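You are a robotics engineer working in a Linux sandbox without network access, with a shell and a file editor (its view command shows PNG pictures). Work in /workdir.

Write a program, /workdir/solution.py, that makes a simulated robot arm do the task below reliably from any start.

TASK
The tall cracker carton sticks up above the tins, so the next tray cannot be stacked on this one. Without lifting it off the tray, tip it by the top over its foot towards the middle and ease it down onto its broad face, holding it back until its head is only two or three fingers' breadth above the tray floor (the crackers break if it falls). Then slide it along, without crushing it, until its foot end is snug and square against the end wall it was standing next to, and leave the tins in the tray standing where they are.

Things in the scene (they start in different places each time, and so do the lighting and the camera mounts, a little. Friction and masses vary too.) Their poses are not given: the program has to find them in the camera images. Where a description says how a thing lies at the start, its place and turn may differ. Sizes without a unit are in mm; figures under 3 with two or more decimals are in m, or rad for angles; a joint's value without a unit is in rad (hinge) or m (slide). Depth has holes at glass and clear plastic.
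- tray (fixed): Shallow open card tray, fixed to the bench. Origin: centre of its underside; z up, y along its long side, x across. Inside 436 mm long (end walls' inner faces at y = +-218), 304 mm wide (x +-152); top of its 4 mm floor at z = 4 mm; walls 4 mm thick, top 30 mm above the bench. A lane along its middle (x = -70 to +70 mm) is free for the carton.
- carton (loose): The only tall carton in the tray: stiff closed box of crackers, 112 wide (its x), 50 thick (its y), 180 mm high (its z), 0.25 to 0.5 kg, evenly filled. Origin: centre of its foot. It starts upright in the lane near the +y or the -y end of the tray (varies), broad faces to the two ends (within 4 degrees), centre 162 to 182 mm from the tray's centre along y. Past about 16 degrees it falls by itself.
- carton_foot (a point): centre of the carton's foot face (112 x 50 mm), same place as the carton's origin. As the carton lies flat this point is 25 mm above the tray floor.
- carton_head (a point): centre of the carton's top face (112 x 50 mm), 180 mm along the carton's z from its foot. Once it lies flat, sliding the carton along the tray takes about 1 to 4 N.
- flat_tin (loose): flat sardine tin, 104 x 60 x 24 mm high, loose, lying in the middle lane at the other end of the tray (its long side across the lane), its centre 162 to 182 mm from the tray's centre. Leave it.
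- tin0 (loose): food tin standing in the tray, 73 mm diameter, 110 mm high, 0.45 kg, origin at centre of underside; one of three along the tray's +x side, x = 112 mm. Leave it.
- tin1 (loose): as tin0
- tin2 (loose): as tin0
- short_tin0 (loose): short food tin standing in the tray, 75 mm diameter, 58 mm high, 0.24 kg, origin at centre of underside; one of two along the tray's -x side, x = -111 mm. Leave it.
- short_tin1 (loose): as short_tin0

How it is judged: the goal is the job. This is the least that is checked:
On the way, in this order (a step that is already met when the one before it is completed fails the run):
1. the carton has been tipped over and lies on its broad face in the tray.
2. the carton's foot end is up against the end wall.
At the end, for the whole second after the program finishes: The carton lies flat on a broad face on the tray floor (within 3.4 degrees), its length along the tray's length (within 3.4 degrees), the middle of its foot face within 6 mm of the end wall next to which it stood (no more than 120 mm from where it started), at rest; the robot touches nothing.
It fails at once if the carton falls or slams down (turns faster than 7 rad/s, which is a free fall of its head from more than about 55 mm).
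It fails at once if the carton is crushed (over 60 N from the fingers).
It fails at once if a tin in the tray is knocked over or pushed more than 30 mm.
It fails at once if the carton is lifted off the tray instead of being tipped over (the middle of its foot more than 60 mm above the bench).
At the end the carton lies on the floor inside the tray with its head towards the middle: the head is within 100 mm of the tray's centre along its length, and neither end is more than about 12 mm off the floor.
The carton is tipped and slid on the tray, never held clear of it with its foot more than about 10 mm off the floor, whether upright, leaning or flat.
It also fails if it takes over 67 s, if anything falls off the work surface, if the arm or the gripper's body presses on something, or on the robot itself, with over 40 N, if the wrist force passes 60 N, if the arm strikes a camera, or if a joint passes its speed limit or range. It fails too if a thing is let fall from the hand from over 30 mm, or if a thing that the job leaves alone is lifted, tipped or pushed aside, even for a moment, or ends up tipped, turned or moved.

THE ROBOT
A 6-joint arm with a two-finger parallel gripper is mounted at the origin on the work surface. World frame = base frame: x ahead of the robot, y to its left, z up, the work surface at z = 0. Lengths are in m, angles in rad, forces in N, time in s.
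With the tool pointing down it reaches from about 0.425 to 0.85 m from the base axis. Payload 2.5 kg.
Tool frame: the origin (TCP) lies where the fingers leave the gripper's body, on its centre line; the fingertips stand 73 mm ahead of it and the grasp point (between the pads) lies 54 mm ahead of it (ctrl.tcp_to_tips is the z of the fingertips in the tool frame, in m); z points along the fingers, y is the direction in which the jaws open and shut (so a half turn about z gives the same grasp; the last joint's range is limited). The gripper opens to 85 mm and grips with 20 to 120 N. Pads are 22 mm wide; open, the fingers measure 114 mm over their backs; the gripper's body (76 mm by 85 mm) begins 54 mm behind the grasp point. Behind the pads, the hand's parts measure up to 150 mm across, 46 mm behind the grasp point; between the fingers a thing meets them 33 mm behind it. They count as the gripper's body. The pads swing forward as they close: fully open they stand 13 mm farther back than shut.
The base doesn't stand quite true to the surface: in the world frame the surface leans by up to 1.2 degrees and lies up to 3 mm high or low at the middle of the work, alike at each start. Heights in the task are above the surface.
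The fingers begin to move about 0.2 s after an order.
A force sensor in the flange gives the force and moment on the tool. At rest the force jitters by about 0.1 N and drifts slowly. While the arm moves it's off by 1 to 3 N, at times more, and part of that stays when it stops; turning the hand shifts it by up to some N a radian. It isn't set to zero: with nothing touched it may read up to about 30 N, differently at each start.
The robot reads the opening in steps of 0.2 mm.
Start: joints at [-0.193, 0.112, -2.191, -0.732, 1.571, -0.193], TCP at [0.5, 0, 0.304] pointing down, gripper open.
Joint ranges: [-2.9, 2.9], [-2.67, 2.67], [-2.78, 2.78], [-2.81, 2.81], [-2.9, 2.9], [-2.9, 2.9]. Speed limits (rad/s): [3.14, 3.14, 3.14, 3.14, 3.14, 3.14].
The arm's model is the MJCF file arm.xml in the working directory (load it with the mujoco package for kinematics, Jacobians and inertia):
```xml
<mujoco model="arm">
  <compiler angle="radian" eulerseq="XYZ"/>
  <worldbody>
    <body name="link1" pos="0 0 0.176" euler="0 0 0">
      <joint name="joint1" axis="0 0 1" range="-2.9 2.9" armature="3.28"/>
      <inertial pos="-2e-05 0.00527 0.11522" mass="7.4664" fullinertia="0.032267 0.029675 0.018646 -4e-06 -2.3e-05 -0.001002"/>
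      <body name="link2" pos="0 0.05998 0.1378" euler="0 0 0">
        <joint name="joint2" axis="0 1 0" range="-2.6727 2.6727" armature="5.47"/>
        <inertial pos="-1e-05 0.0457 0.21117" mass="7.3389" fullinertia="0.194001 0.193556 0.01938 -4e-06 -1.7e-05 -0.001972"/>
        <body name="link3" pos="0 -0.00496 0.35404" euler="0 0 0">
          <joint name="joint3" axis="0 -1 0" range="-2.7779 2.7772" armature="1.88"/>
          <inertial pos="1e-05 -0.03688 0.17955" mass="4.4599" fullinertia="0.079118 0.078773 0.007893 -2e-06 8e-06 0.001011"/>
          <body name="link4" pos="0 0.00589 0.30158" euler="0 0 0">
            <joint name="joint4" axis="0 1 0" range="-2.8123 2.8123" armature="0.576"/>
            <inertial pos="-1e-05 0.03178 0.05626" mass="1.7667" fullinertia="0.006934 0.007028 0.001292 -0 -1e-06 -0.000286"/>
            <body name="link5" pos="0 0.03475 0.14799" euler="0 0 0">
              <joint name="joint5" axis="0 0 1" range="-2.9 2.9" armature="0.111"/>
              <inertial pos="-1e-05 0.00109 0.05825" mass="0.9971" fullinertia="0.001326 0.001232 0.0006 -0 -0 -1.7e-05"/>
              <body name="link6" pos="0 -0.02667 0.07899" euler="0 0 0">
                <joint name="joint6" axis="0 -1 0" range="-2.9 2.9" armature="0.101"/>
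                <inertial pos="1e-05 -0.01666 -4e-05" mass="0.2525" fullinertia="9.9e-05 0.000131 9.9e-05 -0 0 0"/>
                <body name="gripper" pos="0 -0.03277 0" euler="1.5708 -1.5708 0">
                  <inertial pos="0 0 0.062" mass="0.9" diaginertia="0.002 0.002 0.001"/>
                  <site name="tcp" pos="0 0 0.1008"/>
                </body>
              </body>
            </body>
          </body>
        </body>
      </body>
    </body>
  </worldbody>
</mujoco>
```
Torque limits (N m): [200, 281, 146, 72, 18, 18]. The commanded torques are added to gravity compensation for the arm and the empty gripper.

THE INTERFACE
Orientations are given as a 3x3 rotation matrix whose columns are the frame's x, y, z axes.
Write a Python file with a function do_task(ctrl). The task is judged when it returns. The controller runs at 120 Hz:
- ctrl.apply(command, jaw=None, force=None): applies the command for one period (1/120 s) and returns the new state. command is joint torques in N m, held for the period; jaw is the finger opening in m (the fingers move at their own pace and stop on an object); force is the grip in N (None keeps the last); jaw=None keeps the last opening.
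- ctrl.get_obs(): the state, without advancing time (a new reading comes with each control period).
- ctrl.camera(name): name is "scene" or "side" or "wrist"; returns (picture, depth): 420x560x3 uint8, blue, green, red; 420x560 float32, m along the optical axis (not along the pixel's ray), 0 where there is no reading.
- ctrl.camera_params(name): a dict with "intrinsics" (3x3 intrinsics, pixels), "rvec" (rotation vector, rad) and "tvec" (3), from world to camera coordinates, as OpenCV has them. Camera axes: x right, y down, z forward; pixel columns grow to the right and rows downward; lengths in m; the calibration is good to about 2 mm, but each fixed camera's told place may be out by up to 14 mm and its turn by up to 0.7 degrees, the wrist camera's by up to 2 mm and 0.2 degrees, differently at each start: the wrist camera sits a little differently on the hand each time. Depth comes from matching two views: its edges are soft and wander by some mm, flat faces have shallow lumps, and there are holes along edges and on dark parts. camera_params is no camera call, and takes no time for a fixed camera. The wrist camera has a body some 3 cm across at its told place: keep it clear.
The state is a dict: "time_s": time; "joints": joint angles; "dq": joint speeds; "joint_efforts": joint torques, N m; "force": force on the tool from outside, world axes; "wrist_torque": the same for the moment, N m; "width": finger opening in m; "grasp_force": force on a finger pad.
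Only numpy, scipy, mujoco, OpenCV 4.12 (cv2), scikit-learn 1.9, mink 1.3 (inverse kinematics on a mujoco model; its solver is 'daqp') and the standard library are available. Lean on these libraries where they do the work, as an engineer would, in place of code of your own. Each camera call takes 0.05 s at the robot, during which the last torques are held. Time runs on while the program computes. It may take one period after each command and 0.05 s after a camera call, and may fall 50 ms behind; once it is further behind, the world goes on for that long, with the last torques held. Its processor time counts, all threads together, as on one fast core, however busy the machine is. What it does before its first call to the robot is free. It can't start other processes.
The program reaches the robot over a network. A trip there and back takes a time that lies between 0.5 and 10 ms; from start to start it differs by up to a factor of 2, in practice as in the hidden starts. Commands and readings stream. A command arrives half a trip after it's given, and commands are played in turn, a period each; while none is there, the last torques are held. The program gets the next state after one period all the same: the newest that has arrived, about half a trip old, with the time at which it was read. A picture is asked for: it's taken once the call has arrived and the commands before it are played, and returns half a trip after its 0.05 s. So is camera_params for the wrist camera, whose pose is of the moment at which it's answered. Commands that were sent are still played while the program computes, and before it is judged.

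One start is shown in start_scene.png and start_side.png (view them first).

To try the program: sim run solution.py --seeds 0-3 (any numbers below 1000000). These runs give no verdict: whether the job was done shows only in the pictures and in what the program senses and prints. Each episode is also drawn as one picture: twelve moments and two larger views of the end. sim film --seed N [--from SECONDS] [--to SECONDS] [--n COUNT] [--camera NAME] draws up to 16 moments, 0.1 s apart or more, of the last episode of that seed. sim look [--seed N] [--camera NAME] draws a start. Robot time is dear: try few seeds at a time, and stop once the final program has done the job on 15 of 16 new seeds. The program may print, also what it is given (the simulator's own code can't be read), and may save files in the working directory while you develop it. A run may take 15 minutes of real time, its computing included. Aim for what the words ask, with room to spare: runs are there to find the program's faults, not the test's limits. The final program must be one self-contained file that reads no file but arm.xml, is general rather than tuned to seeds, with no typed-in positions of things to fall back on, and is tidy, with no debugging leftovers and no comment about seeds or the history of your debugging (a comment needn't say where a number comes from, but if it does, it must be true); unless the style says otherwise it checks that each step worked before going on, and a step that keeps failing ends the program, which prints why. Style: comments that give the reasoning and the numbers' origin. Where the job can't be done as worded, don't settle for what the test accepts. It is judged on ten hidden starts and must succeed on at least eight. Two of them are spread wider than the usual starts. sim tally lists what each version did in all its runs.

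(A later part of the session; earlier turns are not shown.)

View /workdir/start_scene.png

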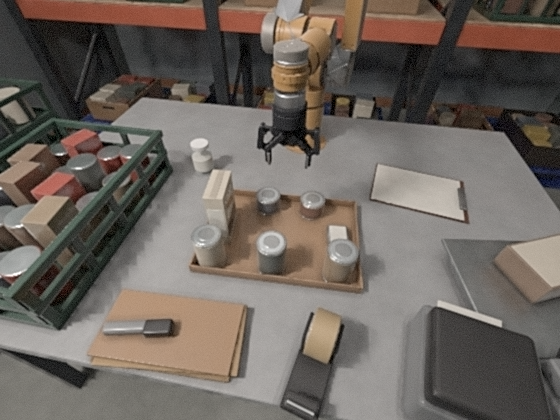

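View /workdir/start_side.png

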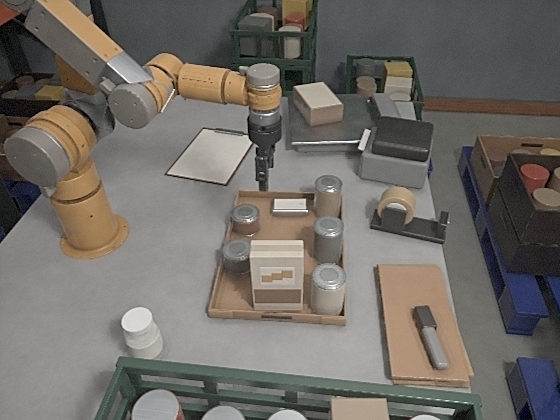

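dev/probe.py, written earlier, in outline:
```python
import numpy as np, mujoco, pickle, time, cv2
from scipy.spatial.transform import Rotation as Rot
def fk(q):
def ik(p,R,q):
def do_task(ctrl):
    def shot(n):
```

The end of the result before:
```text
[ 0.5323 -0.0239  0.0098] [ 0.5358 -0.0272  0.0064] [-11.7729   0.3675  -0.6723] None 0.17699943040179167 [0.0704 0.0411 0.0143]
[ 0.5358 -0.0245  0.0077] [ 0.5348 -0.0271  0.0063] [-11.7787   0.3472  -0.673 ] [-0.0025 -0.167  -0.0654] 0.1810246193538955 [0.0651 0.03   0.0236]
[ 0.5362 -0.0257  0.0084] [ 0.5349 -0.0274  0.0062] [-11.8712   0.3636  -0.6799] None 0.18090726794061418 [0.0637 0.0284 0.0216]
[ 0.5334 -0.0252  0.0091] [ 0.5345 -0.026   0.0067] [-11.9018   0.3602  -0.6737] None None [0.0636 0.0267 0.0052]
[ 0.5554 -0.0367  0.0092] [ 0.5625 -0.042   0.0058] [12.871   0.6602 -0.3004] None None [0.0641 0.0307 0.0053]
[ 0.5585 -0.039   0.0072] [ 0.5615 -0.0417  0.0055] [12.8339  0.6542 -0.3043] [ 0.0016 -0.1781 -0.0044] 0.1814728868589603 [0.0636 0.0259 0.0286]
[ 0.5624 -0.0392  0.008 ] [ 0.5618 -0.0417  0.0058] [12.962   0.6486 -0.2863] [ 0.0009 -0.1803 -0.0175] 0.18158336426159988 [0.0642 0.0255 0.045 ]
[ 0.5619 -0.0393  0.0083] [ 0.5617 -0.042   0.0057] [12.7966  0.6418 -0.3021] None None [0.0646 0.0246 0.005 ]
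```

```bash
cd /workdir; sed -i '/^import os$/d' solution.py; cat > dev/tail.py <<'E'

import pickle as _pk, time as _tm
_L=[]; _ph=['']; _C=[]
_step=Arm.step
def _s(self,t):
    _step(self,t); o=self.obs
    _L.append((_ph[0],o['time_s'],self.reference.q.copy(),np.array(o['joints']),self.force.copy(),o['width'],o['grasp_force'],self.frame,np.array(o['wrist_torque'])))
Arm.step=_s
_look=Arm.look
def _l(self):
    c=_look(self); _C.append((_ph[0],self.frame,c.astype('f4'))); return c
Arm.look=_l
def _wrap(n):
    f=globals()[n]
    def g(arm,*a):
        _ph[0]=n; r=f(arm,*a)
        if n in('survey','inspect','slide'): print(n,'%.1f'%arm.obs['time_s'],np.round(r,4))
        if n=='survey': print('tray',arm.frame[:3,3].round(4),Rotation.from_matrix(arm.frame[:3,:3]).as_euler('ZYX',degrees=True).round(2))
        return r
    globals()[n]=g
for _n in 'survey pinch tip ease_down slip_out inspect slide'.split(): _wrap(_n)
_do=do_task
def do_task(ctrl):
    try: _do(ctrl)
    finally:
        fn='dev/log_%d.pkl'%(_tm.time()*1000%1e9); print(fn); _pk.dump((_L,_C),open(fn,'wb'))
E
cat > dev/show.py <<'E'
import sys,pickle; sys.path.insert(0,'dev')
from probe import *
np.set_printoptions(precision=1,suppress=True,linewidth=170,floatmode='fixed')
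L,C=pickle.load(open(sys.argv[1],'rb')); n=int(sys.argv[2]); ph=sys.argv[3:]
for r in L[::n]:
    if ph and r[0] not in ph: continue
    F=r[7]; a,A,_,_=fk(r[2]); b,B,_,_=fk(r[3]); j4=d.xpos[4][2]
    print('%-9s %.2f'%r[:2],'p',(a-F[:3,3])@F[:3,:3]*1e3,'err',((b+B[:,2]*.06)-(a+A[:,2]*.06))@F[:3,:3]*1e3,'rot',Rot.from_matrix(B@A.T).as_rotvec()*1e3,'F',r[4],'w %.1f g %.1f j4 %.0f'%(r[5]*1e3,r[6],j4*1e3))
E
cat solution.py dev/tail.py > dev/dbg.py; sim run dev/dbg.py --seeds 1
```

```text
seed 1: stopped at 31.52 s: the program stopped with an error, or used up its computing time (31.52 s, 0.32 s of it while the program computed)
  peaks (forces smoothed over 0.04 s; joint_speed as a share of its limit): {'wrist_N': 13.39, 'joint_speed': 0.66}
  printed:
    Traceback (most recent call last):
    numpy._core._exceptions._UFuncOutputCastingError: Cannot cast ufunc 'multiply' output from dtype('float64') to dtype('bool') with casting rule 'same_kind'
    
    During handling of the above exception, another exception occurred:
    
    Traceback (most recent call last):
      File "/workdir/dev/dbg.py", line 494, in do_task
        try: _do(ctrl)
             ~~~^^^^^^
      File "/workdir/dev/dbg.py", line 467, in do_task
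        print("Done:", run(arm))
                       ~~~^^^^^
      File "/workdir/dev/dbg.py", line 454, in run
        felt = slide(arm, carton, end)
      File "/workdir/dev/dbg.py", line 487, in g
        if n in('survey','inspect','slide'): print(n,'%.1f'%arm.obs['time_s'],np.round(r,4))
                                                                              ~~~~~~~~^^^^^
    numpy._core._exceptions._UFuncOutputCastingError: Cannot cast ufunc 'multiply' output from dtype('float64') to dtype('bool') with casting rule 'same_kind'
    survey 2.8 [ 0.0014 -0.1816 -0.0087]
    tray [ 0.5612 -0.0418  0.0057] [12.82  0.66 -0.32]
    inspect 22.1 [-0.     -0.0672 -0.0087]
    dev/log_220189507.pkl
seed 1 drawn, picture: /workdir/pics/film_3_1.png
1 run
```

View /workdir/pics/film_3_1.png

```bash
cd /workdir; sed -i 's/np.round(r,4))/np.round(np.array(r,float),4))/' dev/tail.py; python dev/show.py dev/log_220189507.pkl 20
```

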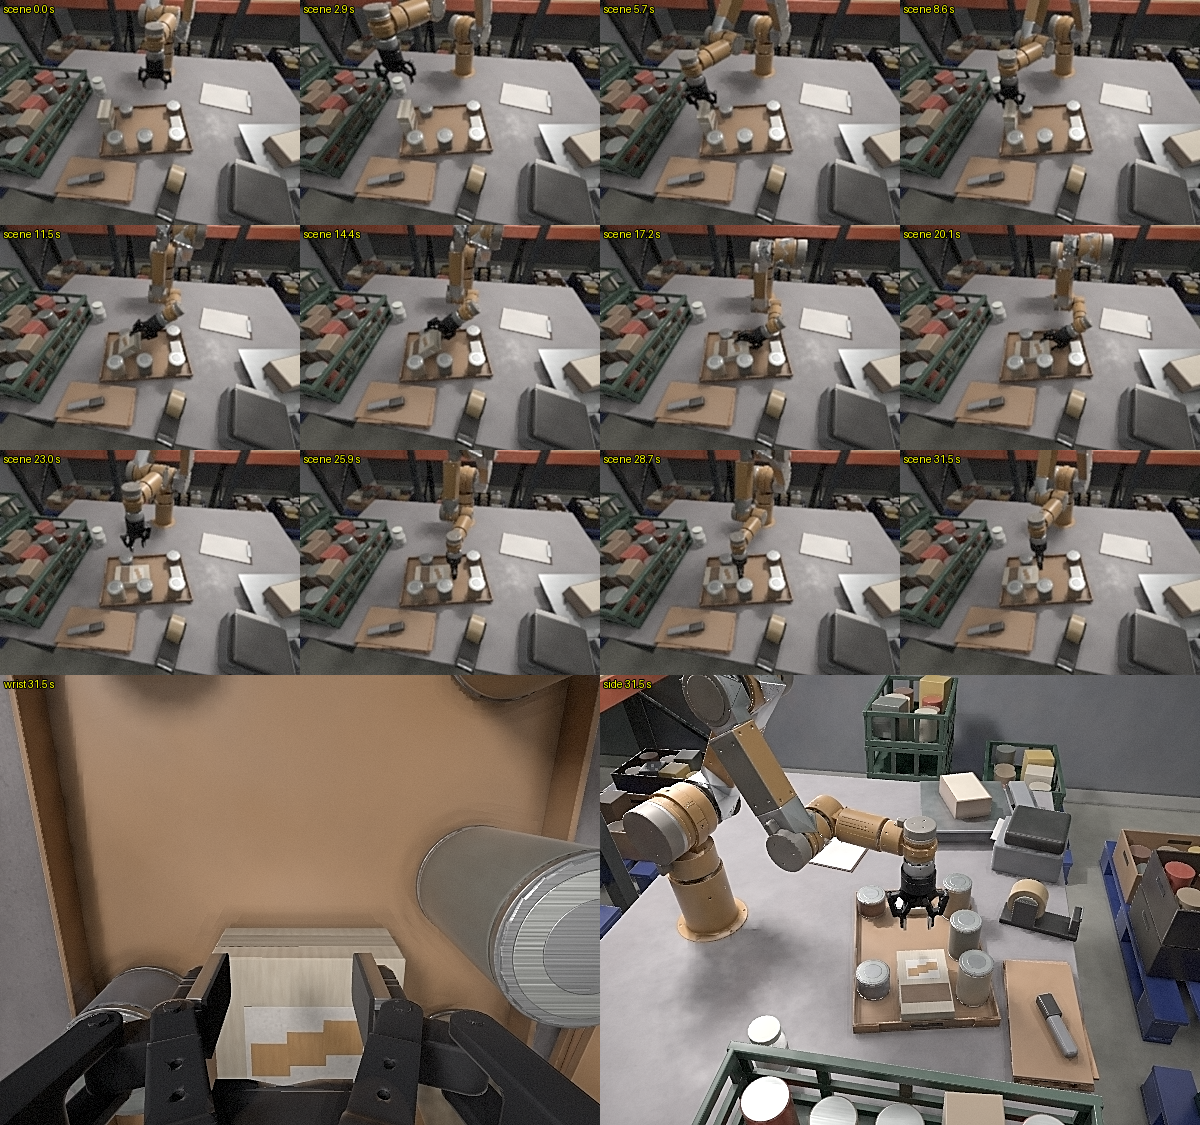

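```text
survey    0.01 p [496.5   0.7 297.2] err [-0.0  0.0 -0.0] rot [0.0 0.1 0.0] F [ 0.0 -0.0 -0.1] w 85.4 g 0.0 j4 461
survey    0.17 p [500.7   0.7 306.7] err [-1.0 -0.2 -2.3] rot [0.0 0.4 1.0] F [-0.8  1.2 -1.2] w 85.4 g 0.0 j4 468
survey    0.34 p [518.0   0.7 346.4] err [-1.2  0.1 -1.2] rot [-0.3 -1.0  0.9] F [-0.7 -0.1 -0.6] w 85.0 g 0.0 j4 508
survey    0.51 p [542.6   0.7 402.6] err [-0.8  0.1  0.7] rot [-0.2 -0.6 -0.1] F [-0.1  1.1  1.1] w 85.0 g 0.0 j4 565
survey    0.68 p [561.2   0.7 445.1] err [0.5 0.0 1.7] rot [ 0.1  0.7 -0.2] F [0.2 0.5 0.5] w 85.0 g 0.0 j4 608
survey    0.84 p [566.5   0.7 457.1] err [ 0.4 -0.0  0.4] rot [0.3 2.0 0.1] F [0.2 0.4 0.6] w 85.0 g 0.0 j4 618
survey    1.01 p [566.5   0.7 457.2] err [-0.3  0.1 -1.1] rot [0.6 3.8 0.1] F [-0.2  0.4 -0.1] w 85.0 g 0.0 j4 617
survey    1.37 p [  8.9  37.7 452.1] err [-0.0  0.1 -0.2] rot [0.1 0.8 0.1] F [-0.2  0.2  0.1] w 85.0 g 0.0 j4 617
survey    1.53 p [  8.1  31.9 449.5] err [0.4 1.5 1.2] rot [-0.1 -3.5 -3.7] F [0.2 1.5 0.8] w 85.0 g 0.0 j4 615
survey    1.70 p [  4.2   3.9 437.2] err [0.0 1.7 0.6] rot [ 0.7 -0.9 -2.9] F [-0.4  2.0  0.2] w 85.0 g 0.0 j4 603
survey    1.87 p [ -2.6 -45.3 415.4] err [-0.3  0.6 -0.3] rot [-0.9  0.9  0.9] F [0.5 1.8 2.9] w 85.0 g 0.0 j4 582
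survey    2.03 p [ -10.4 -101.4  390.6] err [-0.6 -0.8 -0.7] rot [-0.7  0.6  2.4] F [ 0.6  0.7 -0.2] w 85.0 g 0.0 j4 557
survey    2.20 p [ -16.6 -146.2  370.8] err [-0.3 -1.4 -0.8] rot [-0.1  0.0  2.6] F [ 1.9  0.9 -0.9] w 85.0 g 0.0 j4 538
survey    2.37 p [ -19.6 -167.9  361.2] err [ 0.3 -0.9 -0.1] rot [ 0.1 -0.8  2.0] F [1.3 0.2 0.0] w 85.0 g 0.0 j4 529
survey    2.53 p [ -20.0 -170.7  360.0] err [0.6 0.1 0.8] rot [ 0.0 -2.0  1.3] F [1.1 1.5 0.3] w 85.0 g 0.0 j4 528
survey    2.70 p [ -20.0 -170.7  360.0] err [0.5 0.1 0.7] rot [ 0.1 -1.8  1.1] F [1.0 1.2 0.2] w 85.0 g 0.0 j4 528
pinch     3.03 p [ -19.4 -170.8  359.0] err [0.3 0.3 1.1] rot [ 0.3 -1.3  1.1] F [1.0 1.1 0.5] w 85.0 g 0.0 j4 528
pinch     3.20 p [ -17.9 -173.0  340.8] err [-0.4  1.2  1.2] rot [2.0 1.8 2.0] F [1.3 0.8 1.2] w 85.0 g 0.0 j4 511
pinch     3.37 p [ -14.7 -177.6  302.6] err [-0.4  0.5 -0.8] rot [ 1.4  1.2 -1.0] F [ 0.1  0.8 -0.4] w 85.0 g 0.0 j4 470
pinch     3.53 p [ -12.4 -181.0  274.0] err [ 0.2 -0.2 -2.0] rot [ 0.1 -0.9 -0.9] F [ 0.3  0.9 -1.2] w 85.0 g 0.0 j4 440
pinch     3.70 p [ -12.0 -181.5  269.4] err [ 1.2 -0.7  0.9] rot [-2.1 -5.0 -0.2] F [0.9 0.7 0.0] w 85.0 g 0.0 j4 437
pinch     3.87 p [ -12.0 -181.5  269.4] err [ 0.6 -0.2  0.5] rot [-0.9 -2.7 -0.3] F [ 1.0  1.1 -0.3] w 85.0 g 0.0 j4 437
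pinch     4.03 p [ -12.0 -181.5  268.8] err [ 0.4 -0.0  0.8] rot [-0.2 -1.5 -0.3] F [ 0.0 -0.3  0.1] w 85.0 g 0.0 j4 437
pinch     4.20 p [ -12.0 -181.5  263.2] err [-0.6  1.0  0.1] rot [ 2.8  3.9 -0.3] F [-0.0 -0.6  0.5] w 85.0 g 0.0 j4 432
pinch     4.37 p [ -12.0 -181.5  251.5] err [-0.3  0.4 -0.3] rot [ 1.7  1.9 -0.9] F [ 0.3 -0.6  1.0] w 85.0 g 0.0 j4 420
pinch     4.53 p [ -12.0 -181.5  238.1] err [-0.0  0.2 -0.5] rot [ 0.7  0.1 -1.2] F [ 0.6 -0.3  0.5] w 85.0 g 0.0 j4 406
pinch     4.70 p [ -12.0 -181.5  228.6] err [ 0.2  0.1 -0.4] rot [ 0.4 -0.5 -1.2] F [ 0.3 -0.8 -0.1] w 85.0 g 0.0 j4 396
pinch     4.87 p [ -12.0 -181.5  225.5] err [0.3 0.0 0.1] rot [ 0.2 -0.9 -1.2] F [ 0.5 -0.3  0.3] w 85.0 g 0.0 j4 394
pinch     5.03 p [ -12.0 -181.5  225.4] err [0.3 0.0 0.2] rot [ 0.1 -1.0 -1.2] F [ 0.0 -0.5  0.5] w 85.0 g 0.0 j4 394
pinch     5.20 p [ -12.0 -181.5  225.4] err [0.3 0.0 0.3] rot [ 0.0 -1.1 -1.2] F [ 0.2 -0.4  0.5] w 82.2 g 0.0 j4 394
pinch     5.37 p [ -12.0 -181.5  225.4] err [ 0.3 -0.0  0.3] rot [ 0.0 -1.1 -1.2] F [ 0.2 -0.3  0.6] w 75.0 g 0.0 j4 394
pinch     5.53 p [ -12.0 -181.5  225.4] err [ 0.3 -0.0  0.3] rot [ 0.0 -1.1 -1.2] F [ 0.3 -0.5  0.6] w 67.7 g 0.0 j4 394
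pinch     5.70 p [ -12.0 -181.5  225.4] err [0.3 0.0 0.3] rot [ 0.0 -1.1 -1.2] F [ 0.2 -0.4  0.6] w 60.5 g 0.0 j4 394
pinch     5.87 p [ -12.0 -181.5  225.4] err [ 0.3 -0.0  0.3] rot [ 0.0 -1.1 -1.2] F [ 0.3 -0.4  0.6] w 53.4 g 0.0 j4 394
pinch     6.03 p [ -12.0 -181.5  225.4] err [ 0.3 -0.2  0.4] rot [-0.6 -1.2 -1.2] F [-0.6 -0.4  1.5] w 49.6 g 21.8 j4 394
pinch     6.20 p [ -12.0 -181.5  225.4] err [ 0.3 -0.2  0.4] rot [-0.6 -1.2 -1.2] F [-0.4 -0.4  1.7] w 49.6 g 21.7 j4 394
pinch     6.37 p [ -12.0 -181.5  225.4] err [ 0.3 -0.2  0.4] rot [-0.6 -1.2 -1.2] F [-0.4 -0.4  1.5] w 49.6 g 21.7 j4 394
tip       6.53 p [ -12.0 -181.5  225.4] err [ 0.3 -0.2  0.4] rot [-0.5 -1.3  0.1] F [-0.2 -0.5  1.4] w 49.6 g 21.7 j4 394
tip       6.70 p [ -12.0 -181.6  225.4] err [ 0.4 -0.1  0.4] rot [-0.5 -1.3  3.8] F [ 0.6 -0.6  1.0] w 49.6 g 21.7 j4 394
tip       6.87 p [ -12.0 -181.6  225.4] err [ 0.4 -0.1  0.4] rot [-0.4 -1.3  2.0] F [ 0.8 -0.5  0.9] w 49.6 g 21.7 j4 394
tip       7.03 p [ -12.0 -181.6  225.4] err [ 0.3 -0.1  0.4] rot [-0.2 -1.5  0.7] F [ 1.2 -0.2  1.0] w 49.6 g 21.7 j4 394
tip       7.20 p [ -12.0 -181.6  225.4] err [ 0.3 -0.1  0.4] rot [-0.2 -1.4  0.1] F [ 1.1 -0.4  1.0] w 49.6 g 21.7 j4 394
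tip       7.37 p [ -12.0 -181.6  225.4] err [ 0.4 -0.2  0.5] rot [-0.0 -1.6  0.0] F [-0.7  0.7  5.4] w 49.6 g 22.2 j4 394
tip       7.53 p [ -12.0 -181.0  225.8] err [ 0.3 -0.4  0.1] rot [ 1.9 -1.2  0.2] F [ 1.8 -0.2  6.8] w 49.6 g 22.3 j4 394
tip       7.70 p [ -12.0 -179.6  226.3] err [ 0.1 -0.3 -0.3] rot [1.4 0.3 1.8] F [ 2.5 -1.7  4.6] w 49.6 g 22.0 j4 393
tip       7.87 p [ -12.0 -176.9  226.5] err [-0.1 -0.2 -0.2] rot [0.4 1.0 0.9] F [ 2.5 -1.5  2.8] w 49.6 g 21.9 j4 391
tip       8.03 p [ -12.0 -172.8  226.6] err [-0.0 -0.1 -0.1] rot [0.0 0.7 0.5] F [ 2.4 -1.3  2.9] w 49.6 g 21.9 j4 389
tip       8.20 p [ -12.0 -167.2  226.8] err [ 0.0 -0.1  0.1] rot [-0.1  0.3  0.3] F [ 2.3 -0.9  2.7] w 49.6 g 21.9 j4 385
tip       8.37 p [ -12.0 -160.0  226.9] err [ 0.1 -0.1  0.2] rot [-0.3 -0.1  0.3] F [ 1.1 -0.8  4.1] w 49.6 g 22.0 j4 381
tip       8.53 p [ -12.0 -151.3  226.8] err [-0.1 -0.1  0.2] rot [-0.4  0.4  0.0] F [ 1.8 -0.8  2.4] w 49.6 g 21.8 j4 375
tip       8.70 p [ -12.0 -141.2  226.0] err [-0.0 -0.1  0.4] rot [-0.6 -0.2  0.0] F [ 1.6 -0.4  2.9] w 49.6 g 21.9 j4 367
tip       8.87 p [ -12.0 -130.0  225.0] err [ 0.1 -0.2  0.4] rot [-0.8 -0.5  0.1] F [ 1.0 -0.1  4.9] w 49.6 g 22.0 j4 359
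tip       9.03 p [ -12.0 -117.8  223.3] err [ 0.0 -0.2  0.3] rot [-1.0 -0.2 -0.0] F [1.2 0.2 4.4] w 49.6 g 22.0 j4 349
tip       9.20 p [ -12.0 -105.0  220.8] err [-0.0 -0.2  0.1] rot [-1.1  0.1 -0.2] F [1.9 0.9 4.9] w 49.6 g 21.9 j4 338
tip       9.37 p [-12.0 -91.9 217.4] err [-0.1 -0.2  0.1] rot [-1.2  0.4 -0.4] F [1.8 0.4 4.0] w 49.6 g 21.9 j4 326
tip       9.53 p [-12.0 -78.9 213.0] err [-0.2 -0.2  0.1] rot [-1.4  0.4 -0.4] F [1.6 1.2 3.6] w 49.6 g 21.8 j4 313
tip       9.70 p [-12.0 -66.2 207.9] err [-0.2 -0.2  0.1] rot [-1.6  0.5 -0.5] F [2.5 0.9 3.8] w 49.6 g 21.8 j4 299
tip       9.87 p [-12.0 -54.3 202.3] err [-0.3 -0.2  0.0] rot [-1.7  0.6 -0.5] F [2.4 0.8 3.7] w 49.6 g 21.7 j4 285
tip       10.03 p [-12.0 -43.3 196.2] err [-0.2 -0.3  0.1] rot [-1.9  0.4 -0.6] F [2.4 1.5 3.3] w 49.6 g 21.7 j4 272
tip       10.20 p [-12.0 -33.4 190.2] err [-0.2 -0.3  0.1] rot [-2.0  0.4 -0.6] F [2.4 1.8 4.1] w 49.6 g 21.7 j4 259
tip       10.37 p [-12.0 -24.9 184.3] err [-0.3 -0.3  0.2] rot [-2.1  0.6 -0.6] F [2.5 1.1 3.6] w 49.6 g 21.7 j4 247
tip       10.53 p [-12.0 -17.7 178.9] err [-0.3 -0.3  0.2] rot [-2.2  0.5 -0.6] F [2.2 1.4 3.1] w 49.6 g 21.7 j4 236
tip       10.70 p [-12.0 -11.8 174.0] err [-0.2 -0.3  0.3] rot [-2.6  0.3 -0.6] F [1.8 2.0 3.6] w 49.6 g 21.7 j4 227
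tip       10.87 p [-12.0  -7.3 170.1] err [-0.2 -0.3  0.4] rot [-2.7  0.1 -0.7] F [1.8 3.1 3.7] w 49.6 g 21.8 j4 219
tip       11.03 p [-12.0  -4.0 167.1] err [-0.2 -0.3  0.4] rot [-2.8  0.1 -0.8] F [2.0 2.8 3.8] w 49.6 g 21.8 j4 214
tip       11.20 p [-12.0  -1.9 165.1] err [-0.2 -0.4  0.4] rot [-2.8  0.1 -0.8] F [2.0 2.9 3.8] w 49.6 g 21.8 j4 210
tip       11.37 p [-12.0  -0.6 163.9] err [-0.3 -0.4  0.5] rot [-2.9  0.2 -0.7] F [2.2 3.1 3.8] w 49.6 g 21.8 j4 208
tip       11.53 p [-12.0  -0.1 163.4] err [-0.4 -0.4  0.5] rot [-3.0  0.7 -0.5] F [2.4 3.0 4.1] w 49.6 g 21.8 j4 207
tip       11.70 p [-12.0  -0.0 163.4] err [-0.4 -0.5  0.5] rot [-2.6  0.8 -0.5] F [2.5 3.2 4.3] w 49.6 g 21.9 j4 207
ease_down 11.87 p [-12.0  -0.0 163.4] err [-0.4 -0.5  0.5] rot [-2.6  0.8 -0.5] F [2.5 3.3 4.3] w 49.6 g 21.9 j4 207
ease_down 12.03 p [-12.0  -0.0 163.4] err [-0.4 -0.5  0.5] rot [-2.6  0.8 -0.5] F [2.6 3.1 4.3] w 49.6 g 21.9 j4 207
ease_down 12.20 p [-12.0  -0.4 163.6] err [-0.4  0.8 -1.6] rot [2.8 3.6 1.3] F [0.4 4.7 1.1] w 51.1 g 0.7 j4 207
ease_down 12.37 p [-12.0  -1.8 164.3] err [ 0.2  1.2 -2.0] rot [ 5.4  0.9 -0.0] F [-0.1  4.3  0.8] w 54.5 g 0.7 j4 207
ease_down 12.53 p [-12.0  -3.3 165.1] err [ 0.3  0.7 -1.4] rot [ 4.3 -0.7 -0.2] F [-0.6  5.0  1.6] w 57.7 g 0.7 j4 207
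ease_down 12.70 p [-12.0  -5.0 165.9] err [ 0.2  0.4 -1.0] rot [ 3.1 -0.1  0.7] F [-0.4  5.3  1.6] w 60.9 g 0.7 j4 207
ease_down 12.87 p [-12.0  -6.6 166.7] err [ 0.1  0.2 -0.6] rot [2.1 0.2 0.5] F [-0.1  4.6  0.5] w 64.3 g 0.6 j4 207
ease_down 13.03 p [-12.0  -8.3 167.3] err [ 0.1  0.1 -0.4] rot [1.2 0.2 0.2] F [0.0 3.9 0.4] w 67.5 g 0.6 j4 207
ease_down 13.20 p [-12.0 -10.1 168.0] err [-0.0 -0.0 -0.1] rot [ 0.2  0.1 -0.1] F [-0.1  3.9  0.1] w 70.7 g 0.6 j4 207
ease_down 13.37 p [-12.0 -11.9 168.6] err [-0.0 -0.1  0.3] rot [-0.8 -0.1 -0.3] F [0.5 4.0 0.1] w 74.1 g 0.7 j4 207
ease_down 13.53 p [-12.0 -13.8 169.1] err [-0.1 -0.3  0.8] rot [-1.9 -0.5 -0.6] F [0.2 4.0 0.1] w 77.3 g 0.7 j4 207
ease_down 13.70 p [-12.0 -15.8 169.6] err [-0.1 -0.2  0.8] rot [-2.3 -0.5 -0.5] F [0.2 4.5 0.3] w 80.5 g 0.7 j4 207
ease_down 13.87 p [-12.0 -17.8 170.0] err [0.1 0.1 0.2] rot [-0.2 -0.5  0.2] F [0.2 5.5 0.6] w 83.8 g 0.7 j4 206
ease_down 14.03 p [-12.0 -19.2 170.3] err [ 0.0 -0.1  0.2] rot [ 0.1 -0.4  0.1] F [0.2 5.5 1.2] w 85.0 g 0.6 j4 206
ease_down 14.20 p [-12.0 -19.2 170.3] err [0.0 0.0 0.1] rot [ 0.1 -0.3  0.2] F [0.3 5.3 1.2] w 85.0 g 0.6 j4 206
ease_down 14.37 p [-12.0 -19.0 170.0] err [ 0.0 -0.1  0.2] rot [ 0.2 -0.0  0.3] F [0.0 5.7 1.6] w 85.0 g 0.6 j4 206
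ease_down 14.53 p [-12.0 -18.1 168.9] err [-0.1 -0.0 -0.4] rot [0.5 2.7 1.7] F [0.1 5.6 1.1] w 85.0 g 0.6 j4 205
ease_down 14.70 p [-12.0 -16.2 166.6] err [-0.0  0.2 -0.6] rot [1.8 1.6 0.8] F [0.6 4.2 0.7] w 85.0 g 0.6 j4 203
ease_down 14.87 p [-12.0 -13.4 163.0] err [-0.1 -0.0 -0.2] rot [ 0.6  0.4 -0.1] F [0.3 3.3 0.4] w 85.0 g 0.6 j4 201
ease_down 15.03 p [-12.0  -9.7 158.0] err [ 0.1 -0.1  0.2] rot [-0.5 -0.2 -0.2] F [0.2 2.5 0.4] w 85.0 g 0.6 j4 197
ease_down 15.20 p [-12.0  -5.4 151.6] err [ 0.1 -0.0  0.1] rot [-0.2 -0.1 -0.0] F [ 0.1  2.9 -0.3] w 85.0 g 0.6 j4 193
ease_down 15.37 p [-12.0  -0.8 144.0] err [ 0.0  0.0 -0.0] rot [ 0.0 -0.0  0.0] F [0.4 2.8 0.0] w 85.0 g 0.6 j4 187
ease_down 15.53 p [-12.0   3.8 135.5] err [-0.0  0.0 -0.0] rot [ 0.1 -0.0 -0.0] F [0.2 3.5 0.1] w 85.0 g 0.6 j4 180
ease_down 15.70 p [-12.0   8.0 126.5] err [-0.0  0.0 -0.1] rot [ 0.1  0.0 -0.0] F [-0.1  3.3 -0.4] w 85.0 g 0.6 j4 173
ease_down 15.87 p [-12.0  11.7 117.5] err [ 0.0  0.0 -0.1] rot [ 0.1 -0.0  0.0] F [-0.1  3.2 -0.1] w 85.0 g 0.6 j4 166
ease_down 16.03 p [-12.0  14.6 108.9] err [ 0.0  0.1 -0.1] rot [ 0.3 -0.0  0.1] F [-0.2  3.1  0.2] w 85.0 g 0.6 j4 158
ease_down 16.20 p [-12.0  16.9 101.2] err [ 0.0  0.1 -0.1] rot [ 0.5 -0.0  0.1] F [-0.2  3.6 -0.0] w 85.0 g 0.6 j4 152
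ease_down 16.37 p [-12.0  18.4  94.9] err [ 0.1  0.1 -0.2] rot [ 0.9 -0.1  0.2] F [ 0.1  3.3 -0.0] w 85.0 g 0.7 j4 146
ease_down 16.53 p [-12.0  19.5  90.1] err [ 0.1  0.1 -0.2] rot [ 1.2 -0.0  0.3] F [-0.1  3.5 -0.3] w 85.0 g 0.7 j4 142
ease_down 16.70 p [-12.0  20.1  86.9] err [ 0.1  0.1 -0.2] rot [1.4 0.2 0.4] F [0.0 3.4 0.1] w 85.0 g 0.7 j4 139
ease_down 16.87 p [-12.0  20.4  85.2] err [ 0.1  0.1 -0.3] rot [1.5 0.9 0.8] F [ 0.1  3.5 -0.1] w 85.0 g 0.7 j4 137
ease_down 17.03 p [-12.0  20.4  84.7] err [-0.1  0.0 -0.4] rot [1.5 1.7 0.8] F [0.1 3.5 0.0] w 85.0 g 0.7 j4 137
slip_out  17.20 p [-12.0  20.5  84.6] err [-0.0  0.0 -0.3] rot [1.5 1.6 0.8] F [ 0.1  3.6 -0.0] w 85.0 g 0.7 j4 137
slip_out  17.37 p [-12.0  20.7  84.6] err [ 0.1  0.4 -0.3] rot [1.7 0.2 0.6] F [ 0.1  3.1 -0.4] w 85.0 g 0.7 j4 137
slip_out  17.53 p [-12.0  21.4  84.6] err [ 0.4  0.5 -0.3] rot [ 2.4 -3.1 -0.6] F [ 0.3  3.2 -0.1] w 85.0 g 0.7 j4 137
slip_out  17.70 p [-12.0  22.7  84.6] err [0.3 0.1 0.4] rot [ 0.7 -3.6 -0.3] F [ 0.2  3.5 -0.3] w 85.0 g 0.7 j4 137
slip_out  17.87 p [-12.0  24.8  84.6] err [ 0.0 -0.0  0.3] rot [-0.2 -1.2 -0.2] F [ 0.7  3.5 -0.0] w 85.0 g 0.7 j4 139
slip_out  18.03 p [-12.0  27.6  84.6] err [-0.0 -0.0  0.1] rot [-0.5 -0.0 -0.1] F [ 0.2  3.3 -0.3] w 85.0 g 0.7 j4 140
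slip_out  18.20 p [-12.0  30.8  84.6] err [-0.0 -0.0  0.0] rot [-0.3  0.1 -0.0] F [0.4 2.9 0.1] w 85.0 g 0.7 j4 141
slip_out  18.37 p [-12.0  34.3  84.6] err [-0.0  0.0 -0.0] rot [-0.0  0.1  0.1] F [ 0.4  3.0 -0.1] w 85.0 g 0.7 j4 143
slip_out  18.53 p [-12.0  37.8  84.6] err [ 0.0  0.0 -0.0] rot [ 0.2 -0.0  0.0] F [-0.1  3.2  0.1] w 85.0 g 0.7 j4 145
slip_out  18.70 p [-12.0  41.1  84.6] err [ 0.1 -0.1  0.4] rot [-1.0 -0.9 -0.2] F [0.4 3.1 1.0] w 85.0 g 0.0 j4 146
slip_out  18.87 p [-12.0  44.0  84.6] err [ 0.0 -0.3  0.7] rot [-2.5 -1.3 -0.5] F [0.3 3.3 1.8] w 85.0 g 0.0 j4 148
slip_out  19.03 p [-12.0  46.2  84.6] err [-0.1 -0.2  0.3] rot [-1.7 -0.3 -0.4] F [0.0 3.1 1.8] w 85.0 g 0.0 j4 149
slip_out  19.20 p [-12.0  47.7  84.6] err [-0.1 -0.2  0.2] rot [-1.2 -0.1 -0.3] F [-0.0  3.1  1.7] w 85.0 g 0.0 j4 149
slip_out  19.37 p [-12.0  48.5  84.6] err [ 0.1 -0.2  0.2] rot [-0.9 -0.3 -0.2] F [0.3 3.2 1.5] w 85.0 g 0.0 j4 150
slip_out  19.53 p [-12.0  48.8  84.6] err [ 0.1 -0.4  0.1] rot [-0.9 -0.3 -0.1] F [0.5 3.0 1.6] w 85.0 g 0.0 j4 150
slip_out  19.70 p [-12.0  48.8  84.6] err [ 0.1 -0.4  0.1] rot [-0.9 -0.3 -0.1] F [0.3 3.0 1.6] w 85.0 g 0.0 j4 150
slip_out  19.87 p [-12.0  48.8  84.6] err [ 0.1 -0.4  0.2] rot [-0.9 -0.3 -0.1] F [0.4 3.1 1.6] w 85.0 g 0.0 j4 150
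slip_out  20.10 p [-12.0  49.2  86.9] err [-0.6 -0.1 -1.3] rot [-0.6  2.0 -0.1] F [-0.0  3.2  0.5] w 85.0 g 0.0 j4 152
slip_out  20.27 p [-12.0  53.1 113.1] err [-0.4  0.3 -2.2] rot [ 1.0 -0.2 -0.0] F [1.1 4.3 0.4] w 85.0 g 0.0 j4 179
slip_out  20.43 p [-12.0  59.6 156.1] err [-0.5  0.8  0.0] rot [ 2.0 -0.5  0.5] F [0.8 4.0 1.1] w 85.0 g 0.0 j4 227
slip_out  20.60 p [-12.0  63.5 182.3] err [-0.3  0.6  1.4] rot [0.8 1.5 0.0] F [-0.2  3.5  2.8] w 85.0 g 0.0 j4 257
inspect   20.77 p [-12.0  63.6 184.9] err [-1.0  0.5 -1.6] rot [-0.8  6.2 -0.5] F [-0.0  3.6  1.2] w 85.0 g 0.0 j4 258
inspect   20.93 p [-12.6  55.1 194.9] err [0.7 0.1 0.0] rot [-9.6 -7.2 -1.8] F [-0.3  3.6  0.1] w 85.0 g 0.0 j4 270
inspect   21.10 p [-14.1  30.9 223.3] err [0.6 0.4 0.4] rot [-7.1 -6.8  0.6] F [-0.1  3.4  0.5] w 85.0 g 0.0 j4 315
inspect   21.27 p [-16.4  -3.4 263.6] err [-0.1  0.1  1.6] rot [-2.2 -6.5  1.3] F [-0.2  2.0  0.0] w 85.0 g 0.0 j4 384
inspect   21.43 p [-18.5 -35.8 301.7] err [-0.4 -0.2  2.1] rot [ 5.0 -4.5  0.0] F [ 0.0 -0.6  1.5] w 85.0 g 0.0 j4 450
inspect   21.60 p [-19.7 -55.4 324.6] err [ 0.1 -0.1  1.2] rot [7.4 1.1 0.6] F [-0.6 -1.5  0.7] w 85.0 g 0.0 j4 491
inspect   21.77 p [-20.0 -60.0 330.0] err [-0.1  0.3 -0.6] rot [3.7 3.2 0.8] F [ 0.1 -0.7  0.3] w 85.0 g 0.0 j4 498
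inspect   21.93 p [-20.0 -60.0 330.0] err [ 0.3  0.4 -0.5] rot [2.6 0.1 1.4] F [ 0.1 -0.3 -0.1] w 85.0 g 0.0 j4 498
slide     22.23 p [-21.0 -59.8 329.8] err [ 0.4  0.4 -0.4] rot [ 2.5 -0.2  1.4] F [ 0.1 -0.3 -0.2] w 85.0 g 0.0 j4 498
slide     22.40 p [-20.9 -59.1 328.7] err [0.4 0.1 0.4] rot [-1.0 -2.3 -4.9] F [ 0.0 -0.4  0.2] w 85.0 g 0.0 j4 497
slide     22.57 p [-20.3 -55.3 322.9] err [-0.1 -0.0  0.6] rot [-0.9 -1.0 -5.8] F [ 0.6 -0.6  0.7] w 65.8 g 0.0 j4 491
slide     22.73 p [-19.0 -47.4 310.5] err [-0.2 -0.1  0.2] rot [-0.5  0.4 -3.0] F [ 0.6 -1.5  0.9] w 50.0 g 0.0 j4 479
slide     22.90 p [-17.1 -35.4 291.8] err [-0.2 -0.0 -0.0] rot [-0.5  0.6 -1.0] F [1.9 0.5 0.8] w 50.0 g 0.0 j4 460
slide     23.07 p [-14.6 -20.3 268.3] err [-0.3  0.0 -0.2] rot [-0.7  0.6  0.0] F [2.1 1.5 0.0] w 50.0 g 0.0 j4 436
slide     23.23 p [-12.0  -3.6 242.4] err [-0.2  0.0 -0.3] rot [-0.9  0.5  1.5] F [2.9 2.1 0.4] w 50.0 g 0.0 j4 410
slide     23.40 p [ -9.3  12.6 217.1] err [-0.1 -0.1 -0.3] rot [-1.2  0.3  2.5] F [1.3 3.6 0.7] w 50.0 g 0.0 j4 385
slide     23.57 p [ -7.1  26.7 195.3] err [-0.1 -0.1 -0.2] rot [-1.4  0.1  3.1] F [ 1.4  4.8 -0.2] w 50.0 g 0.0 j4 363
slide     23.73 p [ -5.4  37.1 179.0] err [-0.0 -0.2 -0.2] rot [-1.6  0.0  2.9] F [ 0.8  5.4 -0.4] w 50.0 g 0.0 j4 346
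slide     23.90 p [ -4.4  43.3 169.3] err [ 0.0 -0.3 -0.0] rot [-1.7 -0.1  2.1] F [1.3 6.0 0.1] w 50.0 g 0.0 j4 337
slide     24.07 p [ -4.0  45.6 165.7] err [ 0.0 -0.4  0.2] rot [-1.8 -0.3  0.4] F [ 1.2  6.2 -0.1] w 50.0 g 0.0 j4 334
slide     24.23 p [ -4.0  45.8 165.4] err [ 0.1 -0.6  0.4] rot [-1.9 -0.5 -0.8] F [0.9 5.9 0.4] w 50.0 g 0.0 j4 333
slide     24.40 p [ -4.0  45.8 165.4] err [ 0.1 -0.6  0.4] rot [-1.9 -0.5 -0.8] F [1.0 5.9 0.3] w 50.0 g 0.0 j4 333
slide     24.57 p [ -4.0  45.8 164.5] err [-0.1 -0.5  0.5] rot [-1.8  0.2 -0.8] F [ 0.1 -0.0  0.3] w 50.0 g 0.0 j4 333
slide     24.73 p [ -4.0  45.8 157.1] err [-0.5  0.1  0.0] rot [ 0.0  1.4 -0.8] F [0.6 0.6 0.4] w 50.0 g 0.0 j4 325
slide     24.90 p [ -4.0  45.8 141.6] err [-0.2  0.2  0.0] rot [ 0.2  0.5 -0.8] F [0.4 0.2 0.1] w 50.0 g 0.0 j4 309
slide     25.07 p [ -4.0  45.8 121.3] err [-0.2  0.4 -0.4] rot [ 0.2  0.5 -0.9] F [0.3 0.0 0.2] w 50.0 g 0.0 j4 289
slide     25.23 p [ -4.0  45.8 102.2] err [ 0.1  0.5 -0.5] rot [ 0.1 -0.2 -0.9] F [0.3 0.1 0.1] w 50.0 g 0.0 j4 269
slide     25.40 p [-4.0 45.8 89.7] err [ 0.2  0.2 -0.3] rot [ 0.0 -0.5 -1.5] F [-0.1  0.3 -0.2] w 50.0 g 0.0 j4 257
slide     25.57 p [-4.0 45.8 85.6] err [0.2 0.1 0.1] rot [ 0.0 -0.6 -1.8] F [ 0.3  0.1 -0.3] w 50.0 g 0.0 j4 253
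slide     25.73 p [-4.0 45.8 85.4] err [0.2 0.1 0.3] rot [ 0.0 -0.7 -1.8] F [ 0.5  0.2 -0.1] w 50.0 g 0.0 j4 253
slide     25.90 p [-4.0 45.8 85.4] err [0.3 0.1 0.3] rot [-0.0 -0.9 -1.8] F [-0.0  0.0  0.1] w 50.0 g 0.0 j4 253
slide     26.07 p [-4.0 45.5 85.4] err [ 0.1 -0.3  0.3] rot [ 0.0 -0.9  2.8] F [ 0.2 -0.3  0.1] w 50.0 g 0.0 j4 253
slide     26.23 p [-4.0 43.8 85.4] err [-0.0 -0.2  0.4] rot [ 0.1 -0.8  3.4] F [ 0.0  0.0 -0.2] w 50.0 g 0.0 j4 253
slide     26.40 p [-4.0 40.1 85.4] err [-0.0  0.0  0.2] rot [ 0.2 -0.0  0.8] F [-0.2  0.2 -0.2] w 50.0 g 0.0 j4 253
slide     26.57 p [-4.0 34.3 85.4] err [-0.0  0.1 -0.1] rot [ 0.4  0.2 -0.1] F [-0.5  0.2 -0.5] w 50.0 g 0.0 j4 253
slide     26.73 p [-4.0 26.7 85.4] err [ 0.6  1.8 -0.1] rot [ 6.8 -1.1  0.0] F [-0.9  3.8  1.7] w 50.0 g 1.6 j4 253
slide     26.90 p [-4.0 17.8 85.4] err [ 0.6  1.4 -0.1] rot [ 6.9 -1.2  0.7] F [-0.6  3.7  1.5] w 50.0 g 1.6 j4 253
slide     27.07 p [-4.0  8.4 85.4] err [ 0.6  1.3 -0.1] rot [ 6.9 -1.3  0.2] F [-0.2  3.6  1.3] w 50.0 g 1.5 j4 253
slide     27.23 p [-4.0 -0.6 85.4] err [ 0.6  1.2 -0.1] rot [ 6.8 -1.4 -0.2] F [-0.2  2.8  0.5] w 50.0 g 1.4 j4 253
slide     27.40 p [-4.0 -8.4 85.4] err [ 0.6  1.2 -0.1] rot [ 6.8 -1.4 -0.4] F [-0.3  3.0  0.3] w 50.0 g 1.3 j4 253
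slide     27.57 p [ -4.0 -14.5  85.4] err [ 0.6  1.2 -0.1] rot [ 6.7 -1.5 -0.4] F [-0.2  2.3 -0.2] w 50.0 g 1.1 j4 253
slide     27.73 p [ -4.0 -18.6  85.4] err [ 0.6  1.2 -0.0] rot [ 6.6 -1.5 -0.3] F [-0.2  2.1 -0.9] w 50.0 g 0.9 j4 253
slide     27.90 p [ -4.0 -20.5  85.4] err [0.6 1.2 0.1] rot [ 6.4 -1.6 -0.2] F [-0.2  1.9 -1.6] w 50.0 g 0.8 j4 253
slide     28.07 p [ -4.0 -21.0  85.4] err [0.5 1.2 0.1] rot [ 5.0 -1.4 -0.2] F [ 0.2  1.8 -1.6] w 50.0 g 0.7 j4 253
slide     28.23 p [ -4.0 -21.0  85.4] err [0.5 1.2 0.1] rot [ 5.0 -1.4 -0.2] F [ 0.2  1.9 -1.5] w 50.0 g 0.8 j4 253
slide     28.40 p [ -4.0 -21.1  85.4] err [ 0.5  1.3 -0.0] rot [ 5.1 -1.3 -0.1] F [ 0.3  1.6 -1.3] w 50.0 g 0.8 j4 253
slide     28.57 p [ -4.0 -21.4  85.4] err [0.6 1.0 0.0] rot [ 4.9 -1.7 -1.0] F [-0.1  1.6 -1.2] w 50.0 g 0.8 j4 253
slide     28.73 p [ -4.0 -21.9  85.4] err [0.7 0.7 0.2] rot [ 4.7 -2.3 -1.0] F [-0.5  1.7 -1.8] w 50.0 g 0.7 j4 253
slide     28.90 p [ -4.0 -22.7  85.4] err [0.7 0.9 0.1] rot [ 5.2 -2.0  0.1] F [-1.1  2.9 -0.0] w 50.0 g 1.5 j4 253
slide     29.07 p [ -4.0 -23.7  85.4] err [0.7 0.9 0.2] rot [ 5.4 -1.8  0.7] F [-0.1  2.8 -0.2] w 50.0 g 1.3 j4 253
slide     29.23 p [ -4.0 -24.9  85.4] err [0.9 1.2 0.1] rot [ 5.7 -2.2  0.8] F [-0.5  4.1  1.5] w 50.0 g 1.8 j4 253
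slide     29.40 p [ -4.0 -26.2  85.4] err [0.9 1.2 0.1] rot [ 5.9 -2.3  0.9] F [-0.4  4.3  2.0] w 50.0 g 2.0 j4 253
slide     29.57 p [ -4.0 -27.6  85.4] err [0.8 1.2 0.1] rot [ 6.1 -2.3  0.7] F [0.1 4.4 2.6] w 50.0 g 2.1 j4 253
slide     29.73 p [ -4.0 -29.1  85.4] err [0.9 1.9 0.1] rot [ 7.2 -2.2  0.7] F [-1.9  7.5  5.6] w 50.0 g 4.1 j4 253
slide     29.90 p [ -4.0 -29.9  85.4] err [1.1 2.6 0.1] rot [ 9.9 -2.8 -0.0] F [-3.5  9.6  7.9] w 50.0 g 4.6 j4 253
slide     30.07 p [ -4.0 -29.9  85.4] err [1.1 2.6 0.1] rot [ 9.9 -2.8 -0.0] F [-3.5  9.3  7.7] w 50.0 g 4.7 j4 253
slide     30.23 p [ -4.0 -29.6  85.4] err [1.1 2.3 0.1] rot [ 9.9 -2.8 -0.1] F [-3.5  9.3  7.6] w 50.0 g 4.7 j4 253
slide     30.40 p [ -4.0 -26.8  85.4] err [ 0.6 -0.2 -0.3] rot [ 5.4 -0.5  2.0] F [-0.1  1.0  1.0] w 50.0 g 0.0 j4 253
slide     30.57 p [ -4.0 -22.5  85.4] err [-0.2  0.0 -1.0] rot [1.1 1.9 2.0] F [-0.0 -0.4 -0.2] w 50.0 g 0.0 j4 253
slide     30.73 p [ -4.0 -20.1  85.4] err [-0.1  0.2 -0.5] rot [0.2 0.6 0.3] F [-0.2 -0.0 -0.0] w 50.0 g 0.0 j4 253
slide     30.90 p [ -4.0 -19.9  86.4] err [-0.1  0.0 -0.8] rot [0.0 0.3 0.1] F [-0.3 -0.3 -0.6] w 50.0 g 0.0 j4 253
slide     31.07 p [ -4.0 -19.9 105.9] err [ 0.4 -0.5 -1.2] rot [-0.8 -2.6 -0.0] F [-0.3 -0.0 -1.8] w 50.0 g 0.0 j4 272
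slide     31.23 p [ -4.0 -19.9 144.2] err [ 0.2 -0.1  0.6] rot [-0.5 -1.6  1.3] F [-0.2  0.5  0.2] w 50.0 g 0.0 j4 312
slide     31.40 p [ -4.0 -19.9 171.6] err [-0.4  0.1  1.7] rot [0.3 1.2 1.6] F [-0.5  0.1  1.7] w 50.0 g 0.0 j4 341
```

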